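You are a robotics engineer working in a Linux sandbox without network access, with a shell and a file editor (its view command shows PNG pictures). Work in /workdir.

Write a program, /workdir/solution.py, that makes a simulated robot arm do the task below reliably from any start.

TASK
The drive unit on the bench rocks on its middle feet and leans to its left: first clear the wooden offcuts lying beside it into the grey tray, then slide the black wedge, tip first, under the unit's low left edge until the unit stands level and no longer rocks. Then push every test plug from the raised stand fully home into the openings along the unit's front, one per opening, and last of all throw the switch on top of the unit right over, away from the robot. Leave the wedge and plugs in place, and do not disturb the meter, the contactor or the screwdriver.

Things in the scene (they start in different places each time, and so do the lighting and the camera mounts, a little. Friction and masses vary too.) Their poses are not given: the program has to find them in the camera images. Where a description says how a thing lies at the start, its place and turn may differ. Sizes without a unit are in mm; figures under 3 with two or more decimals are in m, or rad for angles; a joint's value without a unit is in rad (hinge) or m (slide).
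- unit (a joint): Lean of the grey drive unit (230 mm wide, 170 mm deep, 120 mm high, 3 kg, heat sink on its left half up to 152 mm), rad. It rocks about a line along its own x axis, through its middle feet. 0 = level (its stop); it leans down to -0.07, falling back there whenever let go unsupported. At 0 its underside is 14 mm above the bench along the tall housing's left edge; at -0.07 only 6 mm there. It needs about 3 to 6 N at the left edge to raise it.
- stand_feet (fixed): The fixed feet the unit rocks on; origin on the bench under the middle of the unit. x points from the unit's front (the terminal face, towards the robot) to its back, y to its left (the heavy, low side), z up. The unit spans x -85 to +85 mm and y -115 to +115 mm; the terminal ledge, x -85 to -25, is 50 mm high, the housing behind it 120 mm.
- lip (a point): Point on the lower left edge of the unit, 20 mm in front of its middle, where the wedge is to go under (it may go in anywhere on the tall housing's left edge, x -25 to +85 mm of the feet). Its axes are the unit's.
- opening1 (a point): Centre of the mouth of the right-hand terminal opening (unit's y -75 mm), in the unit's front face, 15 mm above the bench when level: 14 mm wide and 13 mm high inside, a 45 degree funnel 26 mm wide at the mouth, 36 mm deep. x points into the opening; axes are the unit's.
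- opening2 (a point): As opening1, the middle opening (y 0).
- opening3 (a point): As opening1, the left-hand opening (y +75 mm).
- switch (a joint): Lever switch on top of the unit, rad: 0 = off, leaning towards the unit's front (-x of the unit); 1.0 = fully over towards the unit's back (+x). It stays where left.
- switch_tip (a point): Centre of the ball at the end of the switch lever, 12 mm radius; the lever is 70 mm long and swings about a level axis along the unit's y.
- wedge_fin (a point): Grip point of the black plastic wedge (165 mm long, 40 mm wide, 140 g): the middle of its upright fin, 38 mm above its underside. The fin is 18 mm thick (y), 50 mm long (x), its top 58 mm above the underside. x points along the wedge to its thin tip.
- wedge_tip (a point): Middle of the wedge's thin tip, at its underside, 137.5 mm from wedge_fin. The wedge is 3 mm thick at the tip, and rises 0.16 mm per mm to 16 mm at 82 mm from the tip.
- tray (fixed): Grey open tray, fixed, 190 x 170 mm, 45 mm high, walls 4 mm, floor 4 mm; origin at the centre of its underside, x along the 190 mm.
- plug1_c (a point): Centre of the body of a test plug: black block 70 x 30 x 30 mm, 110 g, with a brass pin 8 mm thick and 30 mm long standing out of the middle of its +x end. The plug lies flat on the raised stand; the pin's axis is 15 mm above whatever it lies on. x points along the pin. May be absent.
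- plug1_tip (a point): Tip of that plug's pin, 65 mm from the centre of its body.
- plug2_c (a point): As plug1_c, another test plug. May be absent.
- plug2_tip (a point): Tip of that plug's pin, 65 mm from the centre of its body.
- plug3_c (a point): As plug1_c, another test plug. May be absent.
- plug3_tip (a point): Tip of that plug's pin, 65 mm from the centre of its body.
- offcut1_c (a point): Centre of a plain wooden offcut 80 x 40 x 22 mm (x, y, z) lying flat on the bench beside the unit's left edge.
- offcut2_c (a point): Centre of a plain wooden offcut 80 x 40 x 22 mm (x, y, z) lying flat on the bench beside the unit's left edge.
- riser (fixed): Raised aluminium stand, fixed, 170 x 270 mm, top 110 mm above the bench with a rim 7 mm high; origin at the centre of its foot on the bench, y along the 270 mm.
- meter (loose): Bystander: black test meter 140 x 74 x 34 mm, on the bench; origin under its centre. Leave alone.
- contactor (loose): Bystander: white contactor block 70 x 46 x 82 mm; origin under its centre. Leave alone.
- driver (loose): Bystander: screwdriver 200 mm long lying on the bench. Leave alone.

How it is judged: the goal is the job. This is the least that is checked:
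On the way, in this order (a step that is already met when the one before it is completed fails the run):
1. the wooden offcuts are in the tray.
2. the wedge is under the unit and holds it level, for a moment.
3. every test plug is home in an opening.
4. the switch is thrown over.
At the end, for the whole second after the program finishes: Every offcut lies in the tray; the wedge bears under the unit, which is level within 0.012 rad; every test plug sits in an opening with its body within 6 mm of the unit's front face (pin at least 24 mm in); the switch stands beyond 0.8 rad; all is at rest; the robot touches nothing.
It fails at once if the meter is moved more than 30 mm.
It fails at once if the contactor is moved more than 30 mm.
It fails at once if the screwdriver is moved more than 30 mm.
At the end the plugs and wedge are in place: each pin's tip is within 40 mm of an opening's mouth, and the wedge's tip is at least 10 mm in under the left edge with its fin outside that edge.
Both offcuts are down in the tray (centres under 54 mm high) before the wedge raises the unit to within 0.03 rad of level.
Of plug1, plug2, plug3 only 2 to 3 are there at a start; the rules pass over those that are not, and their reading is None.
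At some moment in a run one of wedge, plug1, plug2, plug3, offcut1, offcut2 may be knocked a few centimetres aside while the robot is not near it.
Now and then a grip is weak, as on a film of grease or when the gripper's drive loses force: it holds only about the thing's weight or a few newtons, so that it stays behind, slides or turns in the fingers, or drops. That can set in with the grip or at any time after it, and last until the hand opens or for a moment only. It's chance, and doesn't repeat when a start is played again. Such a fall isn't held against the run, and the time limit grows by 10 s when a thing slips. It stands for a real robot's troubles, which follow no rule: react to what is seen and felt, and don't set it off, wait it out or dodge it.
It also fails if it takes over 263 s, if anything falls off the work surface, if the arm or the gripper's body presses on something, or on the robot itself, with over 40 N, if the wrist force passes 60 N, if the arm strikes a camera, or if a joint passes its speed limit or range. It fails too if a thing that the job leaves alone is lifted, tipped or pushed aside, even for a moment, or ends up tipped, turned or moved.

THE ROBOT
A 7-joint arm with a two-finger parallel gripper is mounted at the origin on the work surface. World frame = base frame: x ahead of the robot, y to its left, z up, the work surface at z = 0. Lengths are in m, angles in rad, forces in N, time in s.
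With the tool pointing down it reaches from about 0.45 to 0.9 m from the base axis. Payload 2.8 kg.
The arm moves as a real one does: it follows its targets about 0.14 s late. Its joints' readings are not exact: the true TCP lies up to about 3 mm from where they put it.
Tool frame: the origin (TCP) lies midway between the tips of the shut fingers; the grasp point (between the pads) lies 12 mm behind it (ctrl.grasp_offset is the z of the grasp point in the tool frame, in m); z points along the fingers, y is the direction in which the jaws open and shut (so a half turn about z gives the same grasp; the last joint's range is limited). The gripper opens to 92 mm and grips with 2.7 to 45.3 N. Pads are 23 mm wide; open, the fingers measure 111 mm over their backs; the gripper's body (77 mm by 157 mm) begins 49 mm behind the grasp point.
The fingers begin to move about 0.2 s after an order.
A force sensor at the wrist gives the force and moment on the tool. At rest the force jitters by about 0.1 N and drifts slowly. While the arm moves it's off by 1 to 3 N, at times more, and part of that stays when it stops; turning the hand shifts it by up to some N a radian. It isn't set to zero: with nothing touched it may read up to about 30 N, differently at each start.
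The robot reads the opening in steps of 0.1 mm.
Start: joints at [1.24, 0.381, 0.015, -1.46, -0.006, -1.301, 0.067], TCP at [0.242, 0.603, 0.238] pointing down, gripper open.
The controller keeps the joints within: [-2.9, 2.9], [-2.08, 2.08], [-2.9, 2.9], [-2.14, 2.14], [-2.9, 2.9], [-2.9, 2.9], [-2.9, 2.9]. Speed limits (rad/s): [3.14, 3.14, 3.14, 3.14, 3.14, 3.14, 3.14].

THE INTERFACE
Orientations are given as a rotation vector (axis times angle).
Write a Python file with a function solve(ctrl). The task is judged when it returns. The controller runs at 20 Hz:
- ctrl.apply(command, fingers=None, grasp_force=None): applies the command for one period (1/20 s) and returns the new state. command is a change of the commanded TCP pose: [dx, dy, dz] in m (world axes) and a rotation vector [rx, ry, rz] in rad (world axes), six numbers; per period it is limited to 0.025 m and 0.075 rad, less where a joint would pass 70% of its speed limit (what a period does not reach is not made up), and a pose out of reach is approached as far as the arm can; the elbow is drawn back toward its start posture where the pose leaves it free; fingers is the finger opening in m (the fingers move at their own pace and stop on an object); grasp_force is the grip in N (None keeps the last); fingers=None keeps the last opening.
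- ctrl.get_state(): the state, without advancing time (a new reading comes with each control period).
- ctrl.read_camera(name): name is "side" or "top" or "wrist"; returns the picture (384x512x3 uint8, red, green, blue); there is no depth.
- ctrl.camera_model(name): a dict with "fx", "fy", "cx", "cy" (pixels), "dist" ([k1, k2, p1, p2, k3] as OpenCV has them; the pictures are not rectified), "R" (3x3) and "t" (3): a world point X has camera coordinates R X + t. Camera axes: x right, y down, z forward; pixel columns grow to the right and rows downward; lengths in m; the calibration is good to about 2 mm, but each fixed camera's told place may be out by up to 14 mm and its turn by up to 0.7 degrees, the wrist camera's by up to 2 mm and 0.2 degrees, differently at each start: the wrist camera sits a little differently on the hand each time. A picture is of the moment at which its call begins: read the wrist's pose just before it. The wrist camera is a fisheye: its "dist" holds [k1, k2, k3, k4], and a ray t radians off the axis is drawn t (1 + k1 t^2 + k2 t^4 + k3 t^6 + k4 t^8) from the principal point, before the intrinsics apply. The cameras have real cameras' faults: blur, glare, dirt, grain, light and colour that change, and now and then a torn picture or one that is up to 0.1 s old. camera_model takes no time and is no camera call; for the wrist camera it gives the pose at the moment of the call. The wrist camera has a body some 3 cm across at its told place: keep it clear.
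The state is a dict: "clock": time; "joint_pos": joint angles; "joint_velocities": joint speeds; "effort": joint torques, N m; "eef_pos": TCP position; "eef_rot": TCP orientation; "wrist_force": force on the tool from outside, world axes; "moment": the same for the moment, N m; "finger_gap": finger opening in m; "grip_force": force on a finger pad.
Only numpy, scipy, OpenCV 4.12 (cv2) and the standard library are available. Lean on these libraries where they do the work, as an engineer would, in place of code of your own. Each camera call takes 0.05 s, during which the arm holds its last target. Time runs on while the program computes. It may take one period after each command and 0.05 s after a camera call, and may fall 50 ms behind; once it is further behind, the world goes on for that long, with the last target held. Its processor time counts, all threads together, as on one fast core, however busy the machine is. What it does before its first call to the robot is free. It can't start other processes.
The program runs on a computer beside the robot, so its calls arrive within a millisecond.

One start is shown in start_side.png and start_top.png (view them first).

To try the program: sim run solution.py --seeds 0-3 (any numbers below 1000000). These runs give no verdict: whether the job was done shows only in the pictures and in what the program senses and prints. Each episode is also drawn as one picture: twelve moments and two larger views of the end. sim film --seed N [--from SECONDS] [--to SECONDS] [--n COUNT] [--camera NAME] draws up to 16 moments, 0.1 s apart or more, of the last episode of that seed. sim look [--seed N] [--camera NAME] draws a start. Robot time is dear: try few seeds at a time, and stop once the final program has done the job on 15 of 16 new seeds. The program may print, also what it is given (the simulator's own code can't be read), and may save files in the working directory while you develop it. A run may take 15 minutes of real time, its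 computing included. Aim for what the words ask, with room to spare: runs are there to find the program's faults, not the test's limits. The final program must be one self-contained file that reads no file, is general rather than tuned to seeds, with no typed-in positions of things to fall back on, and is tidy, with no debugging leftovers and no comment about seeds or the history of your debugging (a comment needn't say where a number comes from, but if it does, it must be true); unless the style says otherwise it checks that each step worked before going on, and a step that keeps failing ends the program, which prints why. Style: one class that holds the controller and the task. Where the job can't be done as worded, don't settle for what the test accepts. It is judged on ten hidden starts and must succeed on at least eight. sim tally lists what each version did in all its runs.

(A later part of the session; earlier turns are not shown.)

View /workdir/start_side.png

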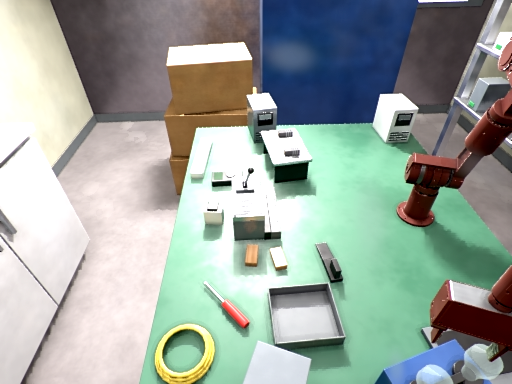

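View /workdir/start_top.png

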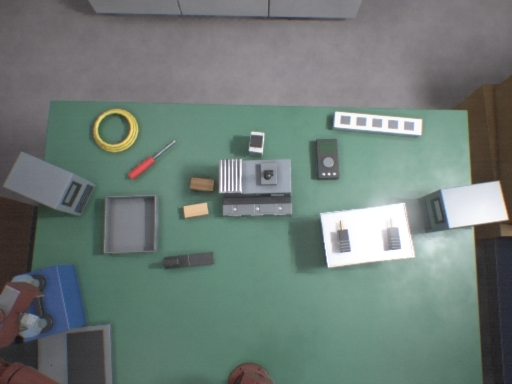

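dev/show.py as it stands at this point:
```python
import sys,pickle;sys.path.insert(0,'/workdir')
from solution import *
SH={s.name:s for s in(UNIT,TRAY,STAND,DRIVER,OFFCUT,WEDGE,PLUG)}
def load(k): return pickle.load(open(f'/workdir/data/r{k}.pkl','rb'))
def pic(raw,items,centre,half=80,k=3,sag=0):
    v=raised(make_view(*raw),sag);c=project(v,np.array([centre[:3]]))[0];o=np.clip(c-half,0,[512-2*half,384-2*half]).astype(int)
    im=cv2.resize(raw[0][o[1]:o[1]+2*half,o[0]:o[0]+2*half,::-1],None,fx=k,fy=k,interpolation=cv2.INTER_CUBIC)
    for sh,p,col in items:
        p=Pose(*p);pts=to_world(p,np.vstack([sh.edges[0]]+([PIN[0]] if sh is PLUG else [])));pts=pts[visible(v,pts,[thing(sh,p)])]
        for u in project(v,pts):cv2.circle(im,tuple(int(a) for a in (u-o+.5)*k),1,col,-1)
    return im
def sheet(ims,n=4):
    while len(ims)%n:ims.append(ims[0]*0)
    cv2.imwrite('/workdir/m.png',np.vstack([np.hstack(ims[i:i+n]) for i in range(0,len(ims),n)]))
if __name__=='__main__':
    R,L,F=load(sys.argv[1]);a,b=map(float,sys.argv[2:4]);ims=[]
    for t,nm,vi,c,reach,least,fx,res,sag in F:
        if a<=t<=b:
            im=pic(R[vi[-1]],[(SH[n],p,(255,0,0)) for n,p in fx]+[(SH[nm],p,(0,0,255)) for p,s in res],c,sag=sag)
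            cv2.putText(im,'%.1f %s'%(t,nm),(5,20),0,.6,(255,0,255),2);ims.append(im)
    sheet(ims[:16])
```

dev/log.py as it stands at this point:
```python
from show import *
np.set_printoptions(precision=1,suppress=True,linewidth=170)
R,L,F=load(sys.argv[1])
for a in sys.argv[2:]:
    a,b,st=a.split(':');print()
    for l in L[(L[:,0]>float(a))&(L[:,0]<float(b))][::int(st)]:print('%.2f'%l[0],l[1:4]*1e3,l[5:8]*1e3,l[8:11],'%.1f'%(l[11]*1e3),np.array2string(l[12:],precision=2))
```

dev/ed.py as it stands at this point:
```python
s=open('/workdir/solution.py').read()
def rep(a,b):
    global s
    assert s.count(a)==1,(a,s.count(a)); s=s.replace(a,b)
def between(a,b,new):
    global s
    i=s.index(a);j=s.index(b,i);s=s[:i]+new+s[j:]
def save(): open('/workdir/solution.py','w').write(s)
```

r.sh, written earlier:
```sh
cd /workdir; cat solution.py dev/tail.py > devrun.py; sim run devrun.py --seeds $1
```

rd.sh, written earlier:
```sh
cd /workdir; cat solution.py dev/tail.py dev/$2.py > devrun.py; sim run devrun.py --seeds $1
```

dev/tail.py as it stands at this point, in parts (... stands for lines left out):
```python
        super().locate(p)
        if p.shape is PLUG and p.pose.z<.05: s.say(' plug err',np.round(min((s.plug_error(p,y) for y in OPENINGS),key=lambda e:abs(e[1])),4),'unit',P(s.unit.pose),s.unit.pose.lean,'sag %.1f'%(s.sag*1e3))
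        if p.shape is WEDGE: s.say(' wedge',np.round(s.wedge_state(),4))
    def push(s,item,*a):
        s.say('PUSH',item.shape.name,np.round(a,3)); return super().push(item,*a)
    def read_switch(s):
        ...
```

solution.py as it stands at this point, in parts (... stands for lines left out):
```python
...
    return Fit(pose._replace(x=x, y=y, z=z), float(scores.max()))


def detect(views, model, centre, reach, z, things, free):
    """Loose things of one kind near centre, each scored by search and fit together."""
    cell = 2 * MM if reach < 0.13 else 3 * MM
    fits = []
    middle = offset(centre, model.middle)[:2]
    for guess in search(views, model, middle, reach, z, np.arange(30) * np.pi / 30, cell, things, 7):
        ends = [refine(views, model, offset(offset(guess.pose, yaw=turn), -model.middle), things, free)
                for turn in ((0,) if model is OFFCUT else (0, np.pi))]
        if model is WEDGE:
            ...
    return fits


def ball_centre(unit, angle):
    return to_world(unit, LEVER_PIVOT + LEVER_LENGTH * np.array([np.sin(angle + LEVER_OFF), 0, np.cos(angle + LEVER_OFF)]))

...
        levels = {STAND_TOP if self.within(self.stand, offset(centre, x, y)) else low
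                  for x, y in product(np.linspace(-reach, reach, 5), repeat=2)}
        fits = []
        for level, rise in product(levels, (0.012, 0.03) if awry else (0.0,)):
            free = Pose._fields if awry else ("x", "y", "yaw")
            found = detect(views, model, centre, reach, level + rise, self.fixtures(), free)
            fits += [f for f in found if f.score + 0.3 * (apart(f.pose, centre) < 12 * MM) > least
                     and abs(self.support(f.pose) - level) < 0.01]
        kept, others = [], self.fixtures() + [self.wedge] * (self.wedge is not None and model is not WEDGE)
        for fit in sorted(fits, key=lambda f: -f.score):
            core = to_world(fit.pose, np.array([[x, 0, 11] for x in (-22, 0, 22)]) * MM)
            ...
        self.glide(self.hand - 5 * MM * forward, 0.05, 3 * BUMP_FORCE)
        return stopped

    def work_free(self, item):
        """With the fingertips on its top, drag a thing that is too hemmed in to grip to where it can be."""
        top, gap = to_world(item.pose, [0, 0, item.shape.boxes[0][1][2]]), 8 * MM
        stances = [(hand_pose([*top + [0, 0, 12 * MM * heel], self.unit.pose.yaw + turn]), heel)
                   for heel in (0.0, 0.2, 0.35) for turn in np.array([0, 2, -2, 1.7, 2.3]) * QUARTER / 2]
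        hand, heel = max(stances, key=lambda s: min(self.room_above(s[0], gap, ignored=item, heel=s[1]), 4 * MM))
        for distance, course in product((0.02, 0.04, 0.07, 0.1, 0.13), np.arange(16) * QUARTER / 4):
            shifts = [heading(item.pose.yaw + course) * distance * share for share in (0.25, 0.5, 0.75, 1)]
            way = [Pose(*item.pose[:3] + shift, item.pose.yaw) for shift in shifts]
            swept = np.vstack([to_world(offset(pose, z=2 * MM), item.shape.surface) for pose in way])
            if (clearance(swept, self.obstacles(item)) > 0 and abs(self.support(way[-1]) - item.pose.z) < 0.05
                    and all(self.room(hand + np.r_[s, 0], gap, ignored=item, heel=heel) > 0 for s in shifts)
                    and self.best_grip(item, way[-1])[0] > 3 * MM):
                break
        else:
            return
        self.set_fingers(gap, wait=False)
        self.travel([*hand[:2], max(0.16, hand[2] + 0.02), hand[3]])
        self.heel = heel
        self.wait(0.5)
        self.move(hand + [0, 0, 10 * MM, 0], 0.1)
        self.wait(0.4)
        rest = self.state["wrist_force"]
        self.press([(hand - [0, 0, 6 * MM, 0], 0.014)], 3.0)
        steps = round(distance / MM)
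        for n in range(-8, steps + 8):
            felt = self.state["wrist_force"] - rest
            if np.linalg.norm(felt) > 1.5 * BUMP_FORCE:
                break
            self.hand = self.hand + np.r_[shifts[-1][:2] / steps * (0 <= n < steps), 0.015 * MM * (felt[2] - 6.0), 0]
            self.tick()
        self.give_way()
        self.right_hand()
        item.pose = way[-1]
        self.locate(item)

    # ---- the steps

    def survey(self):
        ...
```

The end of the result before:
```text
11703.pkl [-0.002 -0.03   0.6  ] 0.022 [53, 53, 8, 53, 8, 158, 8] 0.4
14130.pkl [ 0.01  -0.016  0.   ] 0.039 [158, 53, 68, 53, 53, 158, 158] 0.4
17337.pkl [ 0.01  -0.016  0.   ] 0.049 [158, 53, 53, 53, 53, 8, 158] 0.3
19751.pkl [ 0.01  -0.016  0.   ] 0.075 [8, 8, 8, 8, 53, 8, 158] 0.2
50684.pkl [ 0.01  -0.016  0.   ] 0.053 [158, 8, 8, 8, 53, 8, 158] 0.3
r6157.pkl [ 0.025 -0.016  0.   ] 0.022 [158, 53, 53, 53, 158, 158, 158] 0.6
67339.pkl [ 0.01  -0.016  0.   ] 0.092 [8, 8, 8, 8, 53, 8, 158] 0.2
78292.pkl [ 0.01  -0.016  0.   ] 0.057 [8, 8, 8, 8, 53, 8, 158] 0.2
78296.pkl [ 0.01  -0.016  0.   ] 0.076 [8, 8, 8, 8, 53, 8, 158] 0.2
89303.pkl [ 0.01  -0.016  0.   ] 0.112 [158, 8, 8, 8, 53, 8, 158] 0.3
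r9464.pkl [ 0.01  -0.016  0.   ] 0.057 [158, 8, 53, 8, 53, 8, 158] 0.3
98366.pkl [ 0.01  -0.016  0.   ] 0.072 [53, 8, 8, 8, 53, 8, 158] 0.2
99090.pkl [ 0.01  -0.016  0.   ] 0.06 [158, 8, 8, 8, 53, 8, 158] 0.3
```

```bash
cd /workdir; sed -i 's/^    def push(s,item,\*a):/    def work_free(s,item):\n        s.say("DRAG",item.shape.name); super().work_free(item)\n&/' dev/tail.py
cat > f2.sh <<'E'
grep -v "press 4.0 True peak [01]\?[0-9]\.\|meas \|drawn\|press 1[048].0 True peak 1\|find [a-z]* 1 (.*)2\.[0-9]* [0-9.]*s"| sed 's/peaks.*: {/{/; s/ unit (.*) 0.0 sag.*//'
E
sh rd.sh 9-12 drop | sh f2.sh
```

```text
seed 9: ran (46.83 s, 11.43 s of it while the program computed)
  {'wrist_N': 1.92, 'joint_speed': 0.37}
  printed:
      9.3 find wedge 3 (427.2 264.0 0 4.696)2.11 0.7s 
      9.3 find offcut 3 (599.4 196.9 0 1.867)2.44 (506.3 202.6 0 1.792)2.23 0.3s 
     17.5 DROP offcut (481.6 305.4 73 1.764)
    18 s, stow_offcuts: the offcut slipped out of the fingers
     19.2 find offcut 1  0.1s 
     20.4 find offcut 2  0.3s 
     21.9 find offcut 3  0.4s 
     23.5 find offcut 4 (599.6 198.3 4 1.884)2.00 0.6s 
     23.5 find offcut 4  0.8s AWRY
    23 s, stow_offcuts: the offcut is not to be seen
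     26.1 find offcut 1  0.1s 
     27.2 find offcut 2  0.3s 
     28.7 find offcut 3  0.4s 
     30.3 find offcut 4 (599.6 198.1 4 1.884)1.99 0.6s 
     30.3 find offcut 4  0.8s AWRY
    30 s, stow_offcuts: the offcut is not to be seen
     32.9 find offcut 1  0.1s 
     34.1 find offcut 2  0.3s 
     35.6 find offcut 3  0.4s 
     37.2 find offcut 4 (599.8 198.3 4 1.889)2.00 0.6s 
     37.2 find offcut 4  0.8s AWRY
    37 s, stow_offcuts: the offcut is not to be seen
     39.9 find offcut 1  0.1s 
     41.0 find offcut 2  0.3s 
     42.5 find offcut 3  0.4s 
     44.1 find offcut 4 (539.8 241.1 4 1.881)2.46 0.6s 
     44.1 find offcut 4 (541.4 238.5 1 1.876)2.38 0.8s AWRY
    44 s, stow_offcuts: the offcut is not to be seen
    Stopped: stow_offcuts failed 5 times.
    key 78292
seed 10: ran (143.6 s, 10.8 s of it while the program computed)
  {'wrist_N': 18.46, 'joint_speed': 0.49}
  printed:
      9.7 find wedge 3 (473.8 190.3 0 4.759)2.17 0.7s 
      9.7 find offcut 3 (677.8 149.4 0 1.348)2.47 (582.7 159.8 0 1.546)2.39 0.3s 
     18.1 DROP offcut (485.4 296.5 88 1.675)
    19 s, stow_offcuts: the offcut slipped out of the fingers
     26.6 DROP offcut (585.5 273.8 73 1.595)
    27 s, stow_offcuts: the offcut slipped out of the fingers
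     29.8 find offcut 1 (478.0 330.4 4 1.534)2.46 (561.9 300.5 4 1.853)1.95 0.2s 
     31.5  wedge [-0.1708  0.033   0.1211]
     36.2 DROP wedge (482.8 206.7 79 1.560)
    37 s, set_wedge: the wedge slipped out of the fingers
     38.1  wedge [-0.1844  0.0068  0.0114]
     48.3  wedge [ 0.0076 -0.0141 -0.0055]
     57.6 find wedge 1 (658.3 141.7 0 4.630)1.98 0.2s 
     57.6  wedge [ 0.0039  0.0684 -0.0068]
     62.0 find plug 2 (527.3 -294.3 110 0.177)2.37 (484.4 -436.3 110 0.289)2.35 0.7s 
     69.0 DROP plug (481.7 -47.8 153 -0.076)
    70 s, fit_plugs: the plug slipped out of the fingers
     71.0 find plug 1  0.2s 
     72.3 find plug 2  0.4s 
     74.1 find plug 3  0.4s 
     75.9 find plug 4 (481.1 -104.7 0 6.221)1.98 0.7s 
     75.9  plug err [ 0.0348 -0.0024  0.0166]
     84.7  plug err [ 0.0378  0.0016 -0.0026]
     91.8  plug err [0.0006 0.0012 0.0026]
    100.6 DROP plug (476.3 -129.4 153 -0.080)
    101 s, fit_plugs: the plug slipped out of the fingers
    102.5 find plug 1  0.2s 
    103.9 find plug 2 (527.8 46.6 0 6.207)2.06 (464.7 -157.2 0 -0.055)1.65 0.4s 
    103.9  plug err [ 0.0467 -0.0554  0.0253]
    103.9 DRAG plug
    110.3 press 3.0 True peak 10.7
    115.8  plug err [ 0.0459 -0.0577 -0.0086]
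    116 s, fit_plugs: there is no room to grip the plug
    116.8  plug err [ 0.0457 -0.0591 -0.0382]
    116.8 DRAG plug
    123.2 press 3.0 True peak 10.9
    128.8  plug err [ 0.046  -0.0578 -0.0196]
    129 s, fit_plugs: there is no room to grip the plug
    129.9  plug err [ 0.0457 -0.059  -0.0424]
    129.9 DRAG plug
    136.3 press 3.0 True peak 10.7
    141.9  plug err [ 0.0452 -0.0567 -0.0241]
    142 s, fit_plugs: there is no room to grip the plug
    Stopped: fit_plugs failed 5 times.
    key 14130
seed 11: ran (199.31 s, 25.96 s of it while the program computed)
  {'wrist_N': 20.28, 'joint_speed': 0.6}
  printed:
      9.3 find wedge 3 (446.5 234.8 0 4.824)2.18 0.7s 
      9.3 find offcut 3 (529.6 137.1 0 1.652)2.37 (622.8 123.5 0 1.310)2.36 0.3s 
     17.8 DROP offcut (394.9 367.8 88 1.494)
    18 s, stow_offcuts: the offcut slipped out of the fingers
     26.9 DROP offcut (509.1 323.2 73 1.398)
    27 s, stow_offcuts: the offcut slipped out of the fingers
     31.1 find offcut 2 (446.4 432.2 4 1.797)2.28 0.3s 
     32.5 find offcut 3 (446.3 432.2 4 1.787)2.30 0.4s 
     32.5 find offcut 3 (447.0 432.2 5 1.790)2.11 0.8s AWRY
    33 s, stow_offcuts: the tray does not hold both offcuts
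     35.3 find offcut 1  0.1s 
     36.5 find offcut 2 (446.7 432.7 4 1.796)2.38 0.3s 
     38.0 find offcut 3 (446.3 432.6 4 1.793)2.37 0.4s 
     39.6 find offcut 4 (446.3 432.5 4 1.794)2.34 (535.7 334.8 4 1.315)2.22 0.7s 
     51.6  wedge [-0.12   -0.0385  0.2416]
     55.5 DROP wedge (459.8 227.7 34 1.682)
     60.0  wedge [ 0.0131 -0.0203  0.0046]
     69.2 find wedge 1 (608.5 116.7 0 4.606)1.69 0.2s 
     69.2  wedge [0.0126 0.0665 0.0058]
     73.4 find plug 2 (427.0 -266.6 110 6.092)2.11 (433.3 -349.5 110 0.002)2.10 (438.6 -429.5 110 6.134)1.92 0.7s 
     79.9 DROP plug (412.5 -109.4 153 -0.112)
    80 s, fit_plugs: the plug slipped out of the fingers
     82.1 find plug 1  0.2s 
     83.5 find plug 2  0.4s 
     85.6 find plug 3 (434.0 64.2 0 5.942)1.47 0.5s 
     85.6  plug err [ 0.0353  0.022  -0.2311]
     94.0  plug err [0.037  0.001  0.0153]
    101.0  plug err [-0.0006  0.0014  0.0247]
    103.8 find plug 1 (433.7 -349.4 110 -0.003)1.97 0.2s 
    108.5 DROP plug (399.0 -227.4 153 -0.110)
    109 s, fit_plugs: the plug slipped out of the fingers
    110.7 find plug 1 (425.0 -138.9 0 5.475)1.84 0.2s 
    110.7  plug err [ 0.0221 -0.0588 -0.6993]
    120.7 find plug 1 (419.6 -46.9 0 6.181)1.94 0.2s 
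    120.7  plug err [ 0.0377 -0.0005  0.0077]
    127.6 find plug 1 (457.0 -50.3 0 6.193)1.97 0.2s 
    127.6  plug err [-0.0003  0.0011  0.0205]
    130.5 find plug 1 (438.5 -429.1 110 6.129)1.85 0.3s 
    135.7 DROP plug (401.5 -206.1 153 -0.111)
    136 s, fit_plugs: the plug slipped out of the fingers
    137.9 find plug 1  0.2s 
    139.3 find plug 2 (456.8 -50.4 0 6.183)1.83 0.7s 
    141.7 find plug 3 (456.4 -50.3 0 6.179)1.84 0.9s 
    144.2 find plug 4 (464.3 23.4 0 6.181)1.87 (456.0 -50.3 0 6.183)1.85 1.4s 
    144.2 find plug 4 (463.5 24.5 -1 -0.084)1.78 (456.3 -49.8 1 6.179)1.67 (412.2 -198.2 2 0.228)1.47 2.1s AWRY
    144.2  plug err [ 0.0282 -0.0553  0.3374]
    144.2 DRAG plug
    152.9 press 3.0 True peak 7.0
    162.9 find plug 1  0.2s 
    164.3 find plug 2 (456.0 -49.8 0 6.182)1.80 0.4s 
    166.4 find plug 3 (455.9 -49.7 0 6.186)1.78 0.5s 
    168.2 find plug 4 (455.8 -49.6 0 6.184)1.87 (464.6 24.2 0 6.184)1.85 1.4s 
    168.2 find plug 4 (464.6 24.3 1 6.183)1.76 (455.8 -49.6 3 6.183)1.65 (411.9 -199.4 0 0.217)1.47 2.2s AWRY
    168.2  plug err [ 0.0277 -0.0582  0.3296]
    168 s, fit_plugs: there is no room to grip the plug
    173.5 find plug 1 (411.0 -198.5 0 0.189)1.72 0.3s 
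    173.5  plug err [ 0.0283 -0.0593  0.303 ]
    173.5 DRAG plug
    179.0 press 3.0 True peak 10.9
    189.0 find plug 1  0.2s 
    190.4 find plug 2 (456.7 -50.2 0 6.190)1.91 0.4s 
    192.5 find plug 3 (456.5 -50.0 0 6.193)1.85 0.5s 
    194.2 find plug 4 (464.5 24.0 0 6.188)1.92 (456.3 -50.0 0 6.189)1.88 1.5s 
    194.2 find plug 4 (456.3 -50.1 3 6.187)1.72 (464.4 24.4 1 -0.089)1.71 (412.1 -199.0 0 0.222)1.44 2.3s AWRY
    194.2  plug err [ 0.0276 -0.0572  0.3351]
    194 s, fit_plugs: there is no room to grip the plug
    Stopped: fit_plugs failed 5 times.
    key 67339
seed 12: ran (133.99 s, 10.09 s of it while the program computed)
  {'wrist_N': 20.73, 'joint_speed': 0.48}
  printed:
      9.6 find wedge 3 (442.0 195.7 0 4.937)2.43 0.7s 
      9.6 find offcut 3 (578.0 239.9 0 1.353)2.41 (662.8 235.4 0 1.711)2.36 0.3s 
     17.7 DROP offcut (446.8 323.6 73 1.409)
    18 s, stow_offcuts: the offcut slipped out of the fingers
     25.5 DROP offcut (570.1 287.4 73 1.641)
    26 s, stow_offcuts: the offcut slipped out of the fingers
     38.4  wedge [-0.1836  0.0934  0.2997]
     42.6 DROP wedge (465.3 209.9 34 1.633)
    48 s, set_wedge: the arm cannot reach its goal
     51.4  wedge [ 0.0101 -0.0075 -0.0027]
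     60.5 find wedge 1 (646.5 214.0 0 4.646)1.95 0.2s 
     60.5  wedge [0.0067 0.0653 0.0021]
     65.0 find plug 2 (478.6 -248.5 110 0.092)2.18 (566.5 -404.8 110 0.330)2.18 0.7s 
     71.2 DROP plug (457.0 -142.5 153 -0.069)
    72 s, fit_plugs: the plug slipped out of the fingers
     73.2 find plug 1  0.2s 
     74.6 find plug 2 (485.2 -137.9 0 0.100)1.59 0.4s 
     74.6  plug err [ 0.0106 -0.0933  0.1725]
     74.6 DRAG plug
     81.6 press 3.0 True peak 10.8
     88.3  plug err [ 0.0065 -0.0934  0.1667]
    88 s, fit_plugs: there is no room to grip the plug
     89.4  plug err [ 0.0046 -0.0934  0.1606]
     89.4 DRAG plug
     96.2 press 3.0 True peak 10.6
    102.9  plug err [ 0.0053 -0.0934  0.1561]
    103 s, fit_plugs: there is no room to grip the plug
    104.2  plug err [ 0.0032 -0.0929  0.1481]
    104.2 DRAG plug
    111.0 press 3.0 True peak 10.7
    117.7  plug err [ 0.0048 -0.0942  0.1511]
    118 s, fit_plugs: there is no room to grip the plug
    118.9  plug err [ 0.0028 -0.0936  0.146 ]
    118.9 DRAG plug
    125.7 press 3.0 True peak 10.8
    132.3  plug err [ 0.005  -0.0936  0.1412]
    132 s, fit_plugs: there is no room to grip the plug
    Stopped: fit_plugs failed 5 times.
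    key 17337
4 run
```

```bash
cd /workdir; python3 - <<'E'
import sys;sys.path.insert(0,'/workdir/dev')
from show import *
ims=[]
for k,ts in((78292,(19.2,20.4,21.9,23.5)),(14130,(29.8,102.5,103.9,116.8)),(17337,(73.2,74.6,88.3,132.3)),(67339,(85.6,137.9,139.3,173.5))):
    R,L,F=load(k)
    for T in ts:
        t,nm,vi,c,reach,least,fx,res,sag=min(F,key=lambda f:abs(f[0]-T))
        im=pic(R[vi[-1]],[(SH[n],p,(255,0,0)) for n,p in fx]+[(SH[nm],p,(0,0,255)) for p,s in res],c,80,3,sag=sag)
        cv2.putText(im,'%d %.1f %s'%(k,t,nm),(5,20),0,.6,(255,0,255),2);ims.append(im)
sheet(ims)
E
python3 dev/log.py 14130 109.8:113.5:4;python3 dev/log.py 17337 42.4:46:4 81:85:5
```

View /workdir/m.png

```text

109.84 [ 464.7 -157.2   30.2] [ 465.1 -157.6   32.1] [1.6 6.8 4.3] 8.0 [-0.13  0.34 -0.13 -2.03  0.06 -0.77 -1.79]
110.04 [ 464.7 -157.2   27.4] [ 465.2 -157.4   29.3] [1.4 6.8 4.3] 8.0 [-0.13  0.34 -0.13 -2.03  0.06 -0.77 -1.79]
110.24 [ 465.3 -157.4   29.5] [ 465.2 -157.3   29. ] [-0.6  7.6 13.9] 8.0 [-0.13  0.35 -0.13 -2.03  0.06 -0.77 -1.79]
110.44 [ 465.3 -157.4   29.6] [ 465.2 -157.3   29. ] [ 0.8  7.  11.4] 8.0 [-0.13  0.35 -0.13 -2.03  0.06 -0.77 -1.79]
110.64 [ 465.3 -157.4   29.6] [ 465.2 -157.3   29. ] [ 1.   6.8 10.9] 8.0 [-0.13  0.35 -0.13 -2.03  0.06 -0.77 -1.79]
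110.84 [ 465.5 -154.4   29.7] [ 465.2 -157.3   29. ] [ 0.9  6.1 10.1] 8.0 [-0.13  0.35 -0.13 -2.03  0.06 -0.77 -1.79]
111.04 [ 465.7 -150.4   29.5] [ 465.8 -155.4   29.1] [1.4 6.2 9.4] 8.0 [-0.12  0.35 -0.13 -2.03  0.06 -0.77 -1.78]
111.24 [ 465.9 -146.4   29.3] [ 467.6 -149.4   29.1] [ 0.9  7.5 11.2] 8.0 [-0.12  0.34 -0.13 -2.04  0.06 -0.76 -1.77]
111.44 [ 466.2 -142.4   29.1] [ 467.4 -144.5   29.1] [2.  6.2 5.1] 8.0 [-0.11  0.34 -0.13 -2.04  0.06 -0.76 -1.76]
111.64 [ 466.4 -138.4   28.9] [ 467.1 -141.1   29.2] [1.9 5.2 4.6] 8.0 [-0.1   0.34 -0.13 -2.04  0.06 -0.76 -1.75]
111.84 [ 466.4 -137.4   28.6] [ 467.1 -139.    29.4] [1.8 5.2 7.9] 8.0 [-0.1   0.34 -0.12 -2.04  0.06 -0.76 -1.75]
112.04 [ 466.4 -137.4   28.5] [ 467.2 -138.7   29.4] [1.2 4.9 9.9] 8.0 [-0.09  0.34 -0.12 -2.04  0.06 -0.76 -1.75]
112.24 [ 467.4 -139.2   29.6] [ 467.1 -138.8   29.4] [1.9 4.8 9.3] 8.0 [-0.09  0.34 -0.12 -2.04  0.06 -0.76 -1.75]
112.44 [ 467.4 -139.2   47.6] [ 463.9 -135.7   30.9] [0.5 6.5 2.8] 8.0 [-0.09  0.33 -0.12 -2.04  0.06 -0.78 -1.75]
112.64 [ 467.4 -139.2  109.6] [ 466.2 -136.8   66.5] [1.7 5.9 3.3] 8.0 [-0.09  0.28 -0.13 -2.02  0.05 -0.85 -1.74]
112.84 [ 467.4 -139.2  154.9] [ 468.  -136.7  126.6] [1.1 7.1 4.7] 8.0 [-0.08  0.2  -0.14 -1.97  0.04 -0.98 -1.72]
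113.04 [ 467.4 -139.2  160. ] [ 467.4 -136.   156.2] [1.9 6.4 4.7] 8.0 [-0.08  0.16 -0.14 -1.94  0.03 -1.05 -1.72]
113.24 [ 467.4 -139.2  160. ] [ 467.2 -137.1  158.9] [1.4 6.9 4.3] 8.0 [-0.08  0.16 -0.14 -1.93  0.03 -1.06 -1.72]
113.44 [ 467.4 -139.2  160. ] [ 467.3 -138.7  159.6] [1.5 6.9 4.1] 8.0 [-0.08  0.16 -0.14 -1.93  0.03 -1.06 -1.72]

42.43 [449.2 198.   34.2] [442.7 192.6  33.4] [ 0.8  5.1 -2.6] 17.9 [ 0.64  0.33 -0.16 -2.04  0.08 -0.78 -1.37]
42.63 [465.3 209.9  34.2] [455.8 201.8  35.6] [ 1.3  5.  -2.4] 17.9 [ 0.65  0.35 -0.17 -2.    0.08 -0.79 -1.29]
42.83 [481.4 221.8  34.2] [471.8 213.7  35.8] [ 2.1  5.2 -0.8] 20.4 [ 0.66  0.39 -0.19 -1.96  0.1  -0.8  -1.17]
43.03 [497.4 233.7  34.2] [487.5 225.4  35.8] [1.3 5.3 0.3] 17.9 [ 0.68  0.42 -0.2  -1.91  0.11 -0.82 -1.06]
43.23 [513.5 245.6  34.2] [503.9 237.   35.9] [ 1.7  4.8 -1. ] 17.9 [ 0.69  0.46 -0.21 -1.86  0.12 -0.84 -0.94]
43.43 [529.6 257.5  34.2] [519.9 248.9  35.9] [ 0.6  4.3 -0.8] 17.9 [ 0.69  0.49 -0.22 -1.8   0.13 -0.86 -0.82]
43.63 [545.7 269.4  34.2] [535.9 260.8  35.9] [ 1.   5.3 -0.8] 17.9 [ 0.69  0.53 -0.22 -1.75  0.14 -0.88 -0.7 ]
43.83 [561.7 281.3  34.2] [552.  272.7  35.9] [ 1.   4.3 -1.8] 17.9 [ 0.7   0.56 -0.22 -1.7   0.15 -0.9  -0.58]
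44.03 [575.9 281.3  34.2] [564.5 282.1  36. ] [ 0.9  5.  -1.6] 17.9 [ 0.69  0.58 -0.22 -1.66  0.15 -0.91 -0.5 ]
44.23 [595.9 279.9  34.2] [582.8 282.2  35.6] [-0.3  5.   1.5] 17.9 [ 0.66  0.61 -0.2  -1.62  0.14 -0.93 -0.49]
44.43 [615.8 278.5  34.2] [603.5 280.   35.5] [-1.3  5.3  4.1] 17.9 [ 0.62  0.63 -0.18 -1.57  0.13 -0.95 -0.5 ]
44.63 [633.9 277.3  34.2] [623.8 278.   35.5] [-1.7  5.7  4.7] 17.9 [ 0.59  0.65 -0.16 -1.53  0.12 -0.97 -0.5 ]
44.83 [641.5 281.7  34.2] [637.3 278.3  35.5] [0.2 5.5 3.2] 17.9 [ 0.56  0.67 -0.13 -1.5   0.09 -0.98 -0.57]
45.03 [650.  286.7  34.2] [645.2 284.7  35.5] [-1.1  7.4  3.1] 17.9 [ 0.51  0.67 -0.06 -1.48  0.05 -0.99 -0.76]
45.23 [655.1 289.6  34.2] [654.4 287.8  35.5] [0.8 5.3 3.7] 17.9 [ 0.47  0.68 -0.   -1.46  0.   -1.   -0.96]
45.43 [655.1 289.6  34.2] [656.8 288.8  35.5] [0.4 5.  3.9] 17.9 [ 0.46  0.68  0.01 -1.46 -0.01 -1.   -1.02]
45.63 [655.1 289.6  34.2] [656.9 288.9  35.5] [0.2 4.8 4.9] 17.9 [ 0.46  0.68  0.02 -1.46 -0.01 -1.   -1.02]
45.83 [655.1 289.6  34.2] [656.9 288.9  35.5] [-0.   4.6  5.8] 17.9 [ 0.46  0.68  0.02 -1.46 -0.01 -1.   -1.02]

81.03 [ 485.2 -137.9   32.3] [ 485.2 -137.7   34.1] [ 1.5  5.2 -1.4] 8.0 [-0.04  0.37 -0.19 -1.99  0.09 -0.79 -2.01]
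81.28 [ 485.2 -137.9   28.8] [ 485.2 -137.9   30.6] [ 1.4  5.3 -1.1] 8.0 [-0.04  0.38 -0.18 -1.99  0.1  -0.78 -2.01]
81.53 [ 485.2 -137.9   29.5] [ 485.2 -137.9   28.9] [-1.2  6.2  9. ] 8.0 [-0.04  0.38 -0.18 -1.99  0.1  -0.78 -2.01]
81.78 [ 485.2 -137.9   29.6] [ 485.2 -137.9   28.9] [0.4 5.7 7.4] 8.0 [-0.04  0.38 -0.18 -1.99  0.1  -0.78 -2.01]
82.03 [ 485.2 -137.9   29.8] [ 485.2 -137.9   28.9] [0.9 5.4 6.9] 8.0 [-0.04  0.38 -0.18 -1.99  0.1  -0.78 -2.01]
82.28 [ 486.7 -133.1   29.9] [ 485.2 -137.9   29. ] [0.9 4.5 3.9] 8.0 [-0.04  0.38 -0.18 -1.99  0.09 -0.78 -2.01]
82.53 [ 488.1 -128.4   29.8] [ 486.3 -133.6   29. ] [0.4 1.5 1.8] 8.0 [-0.03  0.38 -0.18 -1.99  0.09 -0.78 -2.  ]
82.78 [ 489.6 -123.6   29.6] [ 489.1 -125.9   29.1] [ 1.3  3.5 -0.1] 8.0 [-0.02  0.38 -0.18 -1.99  0.09 -0.78 -1.99]
83.03 [ 491.  -118.8   29.4] [ 490.6 -120.3   29. ] [1.1 4.7 1.6] 8.0 [-0.01  0.38 -0.18 -1.99  0.1  -0.78 -1.97]
83.28 [ 492.4 -114.    29.1] [ 490.9 -116.9   29.2] [1.3 4.  0.1] 8.0 [-0.    0.38 -0.18 -1.99  0.09 -0.78 -1.96]
83.53 [ 493.9 -109.2   28.8] [ 491.3 -112.5   29.3] [-0.8  3.5  4.8] 8.0 [ 0.01  0.38 -0.18 -1.99  0.09 -0.79 -1.95]
83.78 [ 495.3 -104.4   28.8] [ 491.7 -110.1   29.5] [-2.3  3.9  5.3] 8.0 [ 0.02  0.38 -0.18 -1.99  0.09 -0.79 -1.94]
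84.03 [496.8 -99.6  28.9] [ 493.1 -104.5   29.3] [-1.9  4.3  4.9] 8.0 [ 0.02  0.38 -0.18 -1.99  0.09 -0.79 -1.93]
84.28 [496.8 -99.6  28.6] [496.8 -97.   29.2] [ 1.4  5.1 -1.4] 8.0 [ 0.03  0.38 -0.17 -1.99  0.09 -0.78 -1.93]
84.53 [496.9 -96.8  28.9] [496.9 -97.6  28.7] [ 1.2  5.2 -1.1] 8.0 [ 0.03  0.38 -0.17 -1.99  0.09 -0.78 -1.92]
84.78 [496.9 -96.8  46.9] [496.4 -97.3  30.4] [ 1.5  5.3 -2.1] 8.0 [ 0.03  0.38 -0.17 -1.99  0.09 -0.79 -1.92]
```

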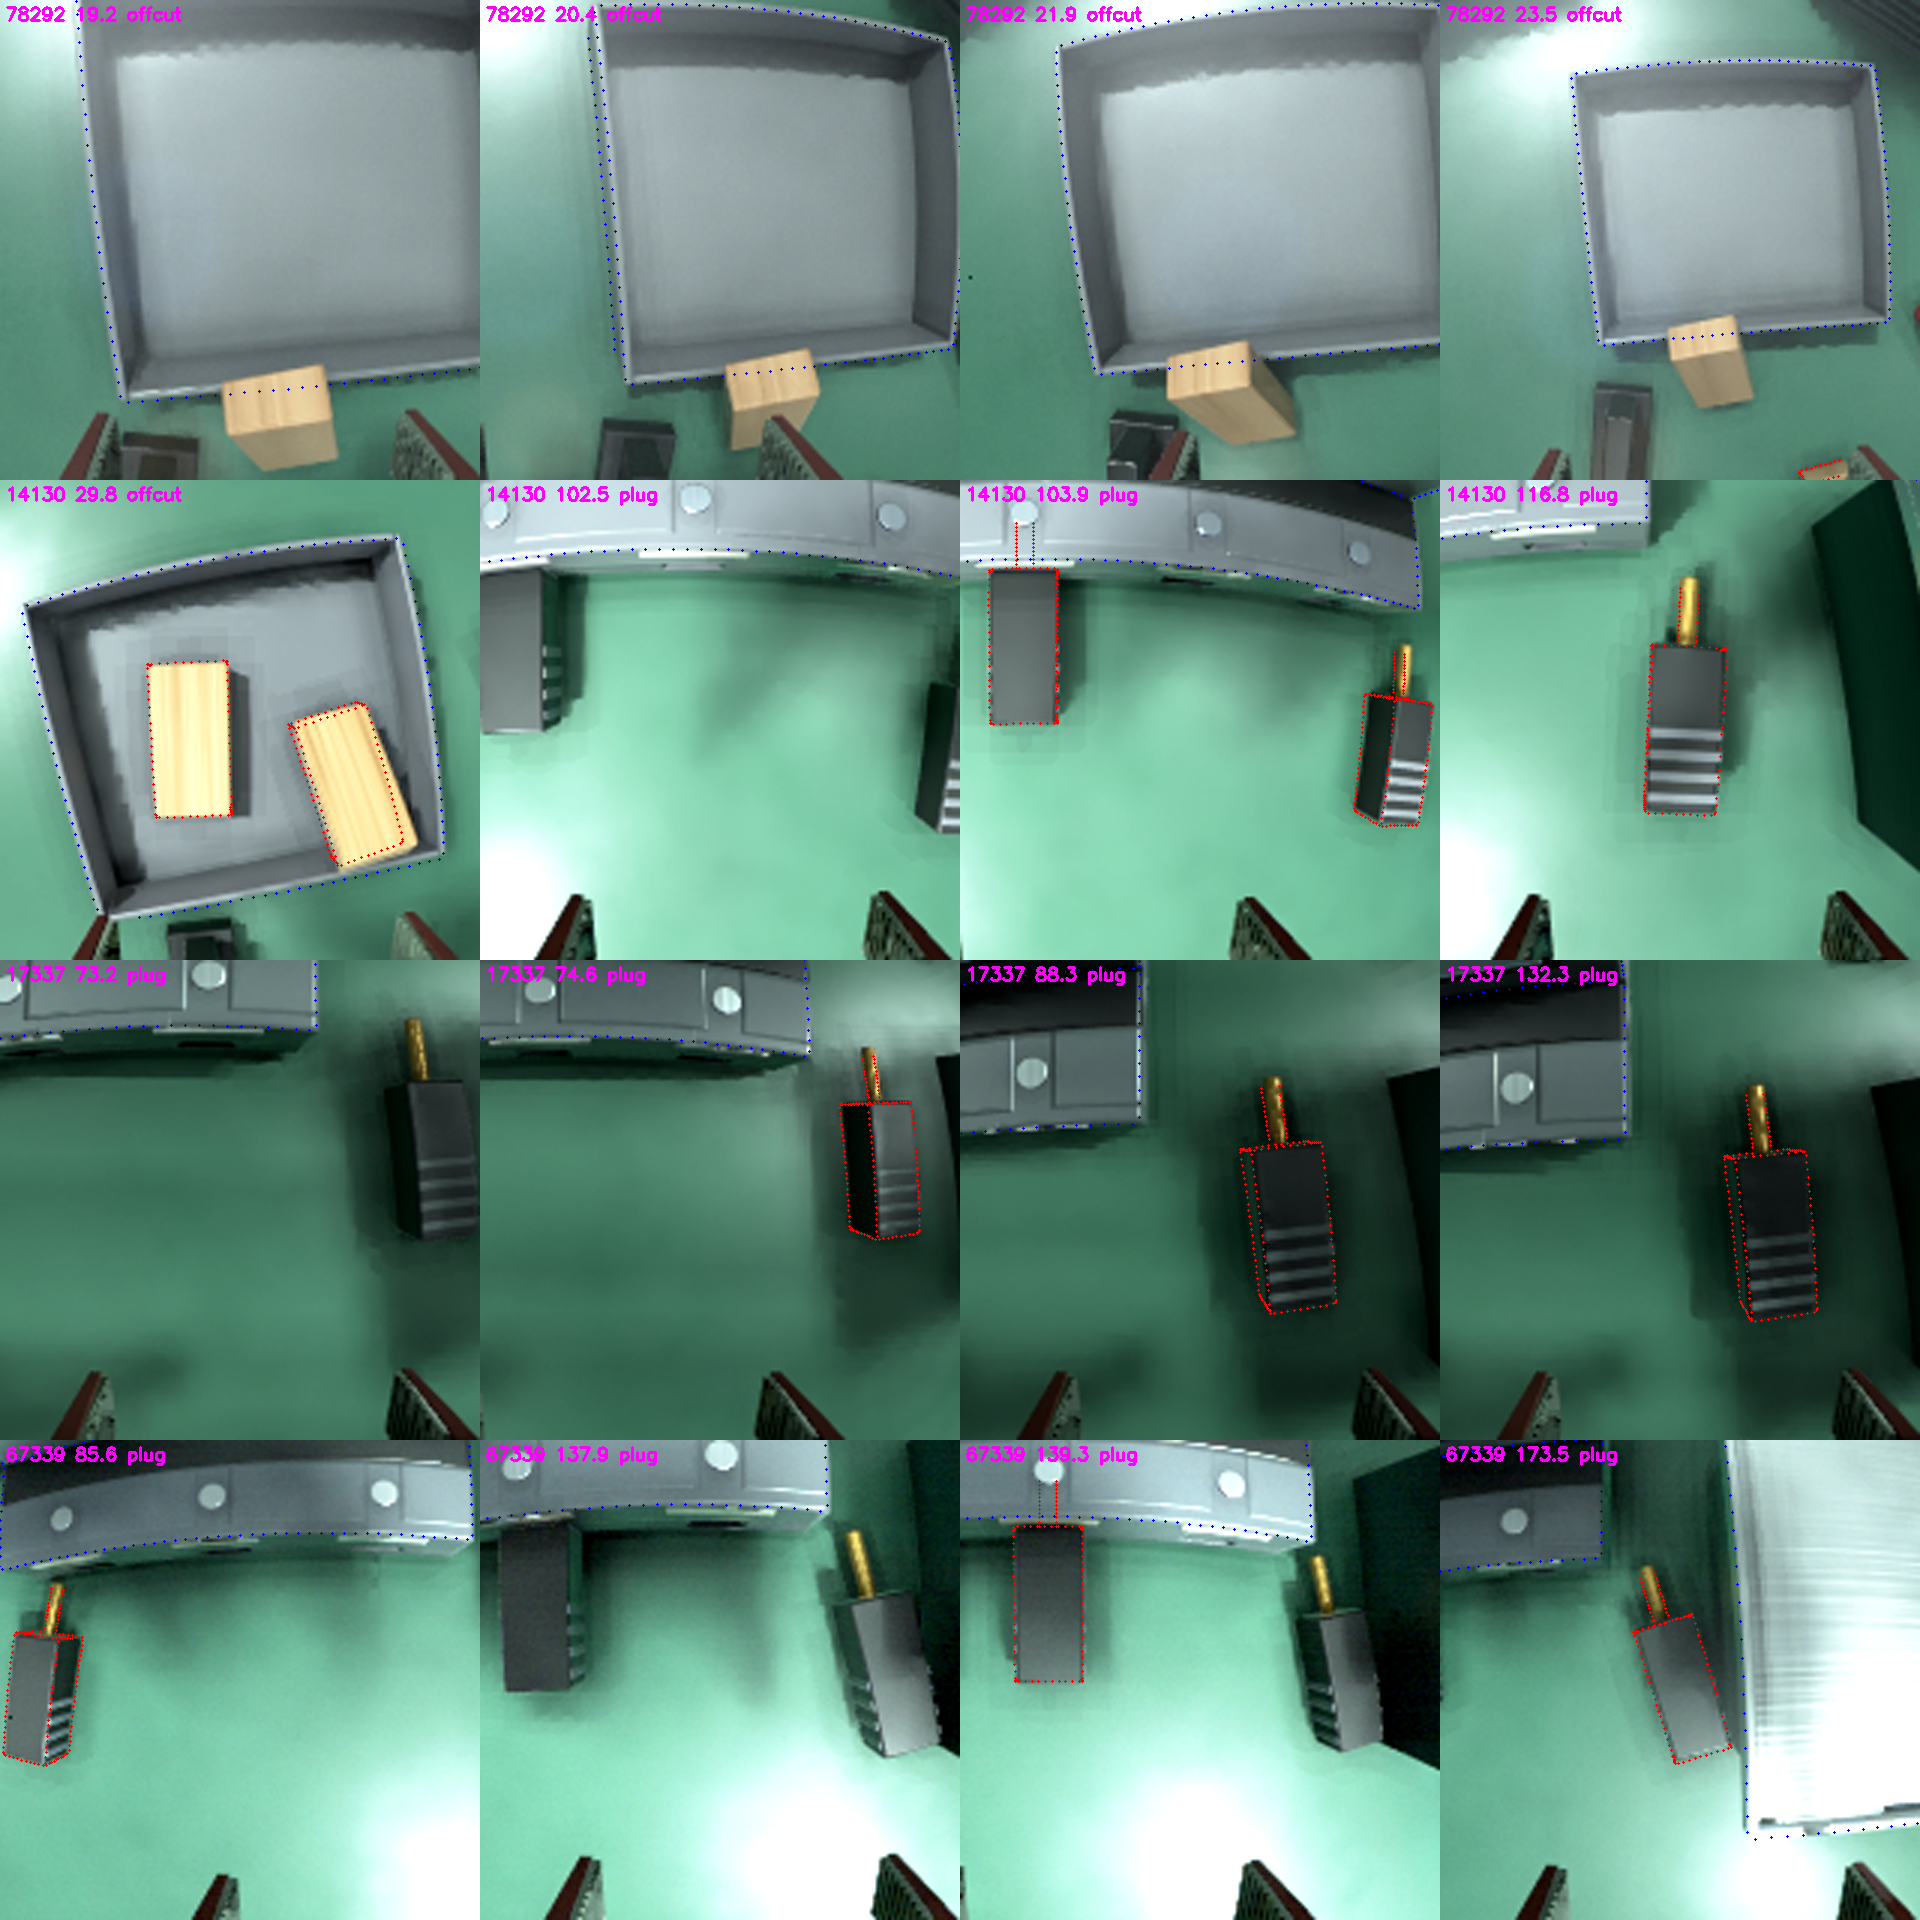

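```bash
cd /workdir/dev; python3 - <<'E'
from ed import *
between('    def work_free','    # ---- the steps','''    def work_free(self, item):
        """Pinch a thing that is too hemmed in to grip by its ends, above any pin, and slide it to where it can be."""
        half, _, height = item.shape.boxes[0][1]
        gap = min(2 * half + 18 * MM, OPEN)
        stances = [(np.array(offset(offset(item.pose, yaw=turn), shift, z=height - 9 * MM)[:4]), heel)
                   for heel, shift, turn in product((0.0, 0.2, 0.35), (0.0, 8 * MM), (QUARTER, -QUARTER))]
        hand, heel = max(((hand_pose(hand), heel) for hand, heel in stances if abs(wrist_turn(hand)) <= WRIST_TURN),
                         key=lambda s: min(self.room_above(s[0], gap, ignored=item, heel=s[1]), 4 * MM))
        if self.room_above(hand, gap, ignored=item, heel=heel) < -MM:
            return
        overlap = min(clearance(to_world(offset(item.pose, z=3 * MM), item.shape.surface), self.obstacles(item)), 0.0)
        for distance, course in product((0.02, 0.04, 0.07, 0.1, 0.13), np.arange(16) * QUARTER / 4):
            shifts = [heading(item.pose.yaw + course) * distance * share for share in (0.25, 0.5, 0.75, 1)]
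            way = [Pose(*item.pose[:3] + shift, item.pose.yaw) for shift in shifts]
            swept = np.vstack([to_world(offset(pose, z=3 * MM), item.shape.surface) for pose in way])
            if (clearance(swept, self.obstacles(item)) >= overlap and abs(self.support(way[-1]) - item.pose.z) < 0.05
                    and all(self.room(hand + np.r_[s, 0], gap, ignored=item, heel=heel) > -MM for s in shifts)
                    and self.best_grip(item, way[-1])[0] > 4 * MM):
                break
        else:
            return
        self.set_fingers(gap, wait=False)
        self.travel([*hand[:2], max(0.16, hand[2] + 0.03), hand[3]])
        self.heel = heel
        self.wait(0.5)
        self.move(hand + [0, 0, 16 * MM, 0], 0.12)
        self.wait(0.4)
        self.press([(hand, 0.02)], 5.0)
        self.set_fingers(0.0, 25.0)
        if self.glide(self.hand + [*shifts[-1][:2], 2 * MM, 0], 0.05):
            item.pose = way[-1]
        self.wait(0.3)
        self.set_fingers(gap)
        self.right_hand()
        self.locate(item)

''')
rep("def detect(views, model, centre, reach, z, things, free):","def detect(views, model, centre, reach, z, things):")
rep("-model.middle), things, free)","-model.middle), things)")
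rep('''def ball_centre''','''def detect_awry(views, model, centre, reach, z, things):
    """A block that lies in any attitude: random poses are bred until one covers a patch of its material."""
    low, high = model.boxes[0]
    spots = np.array([p for p in product((-1, 0, 1), repeat=3) if np.count_nonzero(p) > 1]) * (high - low) / 2
    spots = np.vstack([0.8 * spots, 1.3 * spots])
    maps = []
    for view in views:
        alike = likeness(view, view.levels, model.tops[0][5], 1.5 * MM).astype(np.float32)
        for other in things:
            if other.shape is not TRAY and z < STAND_TOP:
                points = to_world(other.pose, other.shape.surface)
                cv2.fillConvexPoly(alike, cv2.convexHull(project(view, points).astype(np.int32)), 0)
        maps.append(cv2.GaussianBlur(alike, (0, 0), 1.5))
    rng = np.random.default_rng(0)
    genes = rng.uniform(-1, 1, (6000, 6)) * [reach, reach, 0.02, np.pi, QUARTER, QUARTER] + [*centre[:2], 0, 0, 0, 0]
    for spread in 0.7 ** np.arange(7):
        arms = np.einsum("nij,kj->nki", Rotation.from_euler("ZYX", genes[:, 3:]).as_matrix(), spots)
        middles = np.c_[genes[:, :2], z + np.maximum(genes[:, 2], 0) - arms[..., 2].min(1) / 1.3]
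        covered = np.mean([cv2.remap(alike, project(view, middles[:, None] + arms), None, cv2.INTER_LINEAR)
                           for view, alike in zip(views, maps)], 0)
        inner, outer = (half.mean(1) for half in np.split(covered, 2, 1))
        best = np.argsort(0.7 * outer - inner)[:100]
        leaders = [(Pose(*middles[i], *genes[i, 3:]), inner[i]) for i in best[:24:2]]
        genes = np.repeat(genes[best], 20, 0) + rng.normal(size=(2000, 6)) * spread * [0.01, 0.01, 0.008, 0.4, 0.3, 0.3]
    fits = []
    for pose, share in leaders:
        pose = pose._replace(lean=wrap(pose.lean, QUARTER if model is PLUG else np.pi))
        pose = Pose(*to_world(pose, -(low + high) / 2), *pose[3:])
        pose, score = refine(views, model, pose, [t for t in things if t.shape is not TRAY], Pose._fields)
        if model is PLUG:
            turned = Pose(*pose[:3], pose.yaw + np.pi, -pose.pitch, -pose.lean)
            pose = max(pose, turned, key=lambda p: mark_score(views, model, PIN, p, things))
        fits.append(Fit(pose, 2 * score + 0.5 * share))
    return fits


def ball_centre''')
between("        for level, rise in product(levels","        kept, others","""        for level in levels:
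            if awry:
                fits += [f for f in detect_awry(views, model, centre, reach, level, [*self.fixtures(), *awry]) if f.score > least]
            else:
                fits += [f for f in detect(views, model, centre, reach, level, self.fixtures())
                         if f.score + 0.3 * (apart(f.pose, centre) < 12 * MM) > least and abs(self.support(f.pose) - level) < 0.01]
""")
save()
E
cat > aw.py <<'E'
from show import *
import time
ims=[]
for k,T in ((78292,23.5),(78292,30.3),(14130,29.8),(67339,144.2),(67339,168.2),(14130,75.9),(67339,32.5),(17337,74.6)):
    R,L,F=load(k)
    t,nm,vi,c,reach,least,fx,res,sag=min(F,key=lambda f:abs(f[0]-T))
    vs=[raised(make_view(*R[i]),sag) for i in vi];th=[thing(SH[n],Pose(*p)) for n,p in fx]
    th+=[thing(SH[nm],Pose(*p)) for p,s in res if s>1.8 and not (k,T)==(14130,75.9)][:1 if T==29.8 else 3]
    t0=time.time();r=sorted(detect_awry(vs,SH[nm],c,.13,0,th),key=lambda f:-f.score)
    print(k,T,np.round(r[0].pose,3),np.round([f.score for f in r],2),time.time()-t0)
    ims.append(pic(R[vi[-1]],[(SH[nm],r[0].pose,(0,0,255))],r[0].pose,60,4,sag=sag))
sheet(ims)
E
OMP_NUM_THREADS=1 python3 aw.py
```

View /workdir/m.png

```text
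78292 23.5 [ 0.485  0.328  0.03  -1.096  0.789  0.207] [2.21 2.21 2.2  2.2  2.2  2.2  2.2  2.2  2.2  2.19 2.19 2.18] 0.5116119384765625
78292 30.3 [ 0.485  0.328  0.03  -1.097  0.79   0.207] [2.23 2.22 2.22 2.22 2.22 2.22 2.21 2.21 2.21 2.21 2.21 2.2 ] 0.4597952365875244
14130 29.8 [ 0.561  0.298  0.03   1.809  0.421 -0.122] [2.23 2.2  2.18 2.18 2.17 2.16 2.16 2.16 2.15 2.14 2.12 2.12] 0.15838170051574707
67339 144.2 [ 0.412 -0.212  0.001  0.2    0.09  -0.342] [1.6  1.59 1.58 1.57 1.56 1.56 1.53 1.5  1.48 1.48 1.47 1.41] 0.49654674530029297
67339 168.2 [ 0.437 -0.223  0.019 -1.361 -0.4    0.035] [1.47 1.42 1.4  1.4  1.39 1.39 1.33 1.31 1.31 1.31 1.28 1.25] 0.46213531494140625
14130 75.9 [ 0.481 -0.106 -0.    -0.077  0.016 -0.044] [2.07 2.07 2.06 2.01 1.8  1.77 1.77 1.76 1.76 1.76 1.75 1.74] 0.518582820892334
67339 32.5 [ 0.541  0.331  0.    -1.835 -0.091  0.303] [1.9  1.9  1.9  1.89 1.87 1.87 1.87 1.87 1.87 1.86 1.86 1.86] 0.3406407833099365
17337 74.6 [ 0.486 -0.164 -0.004  0.046  0.104 -0.778] [1.67 1.67 1.58 1.57 1.52 1.51 1.5  1.49 1.46 1.46 1.46 1.43] 0.29259204864501953
```

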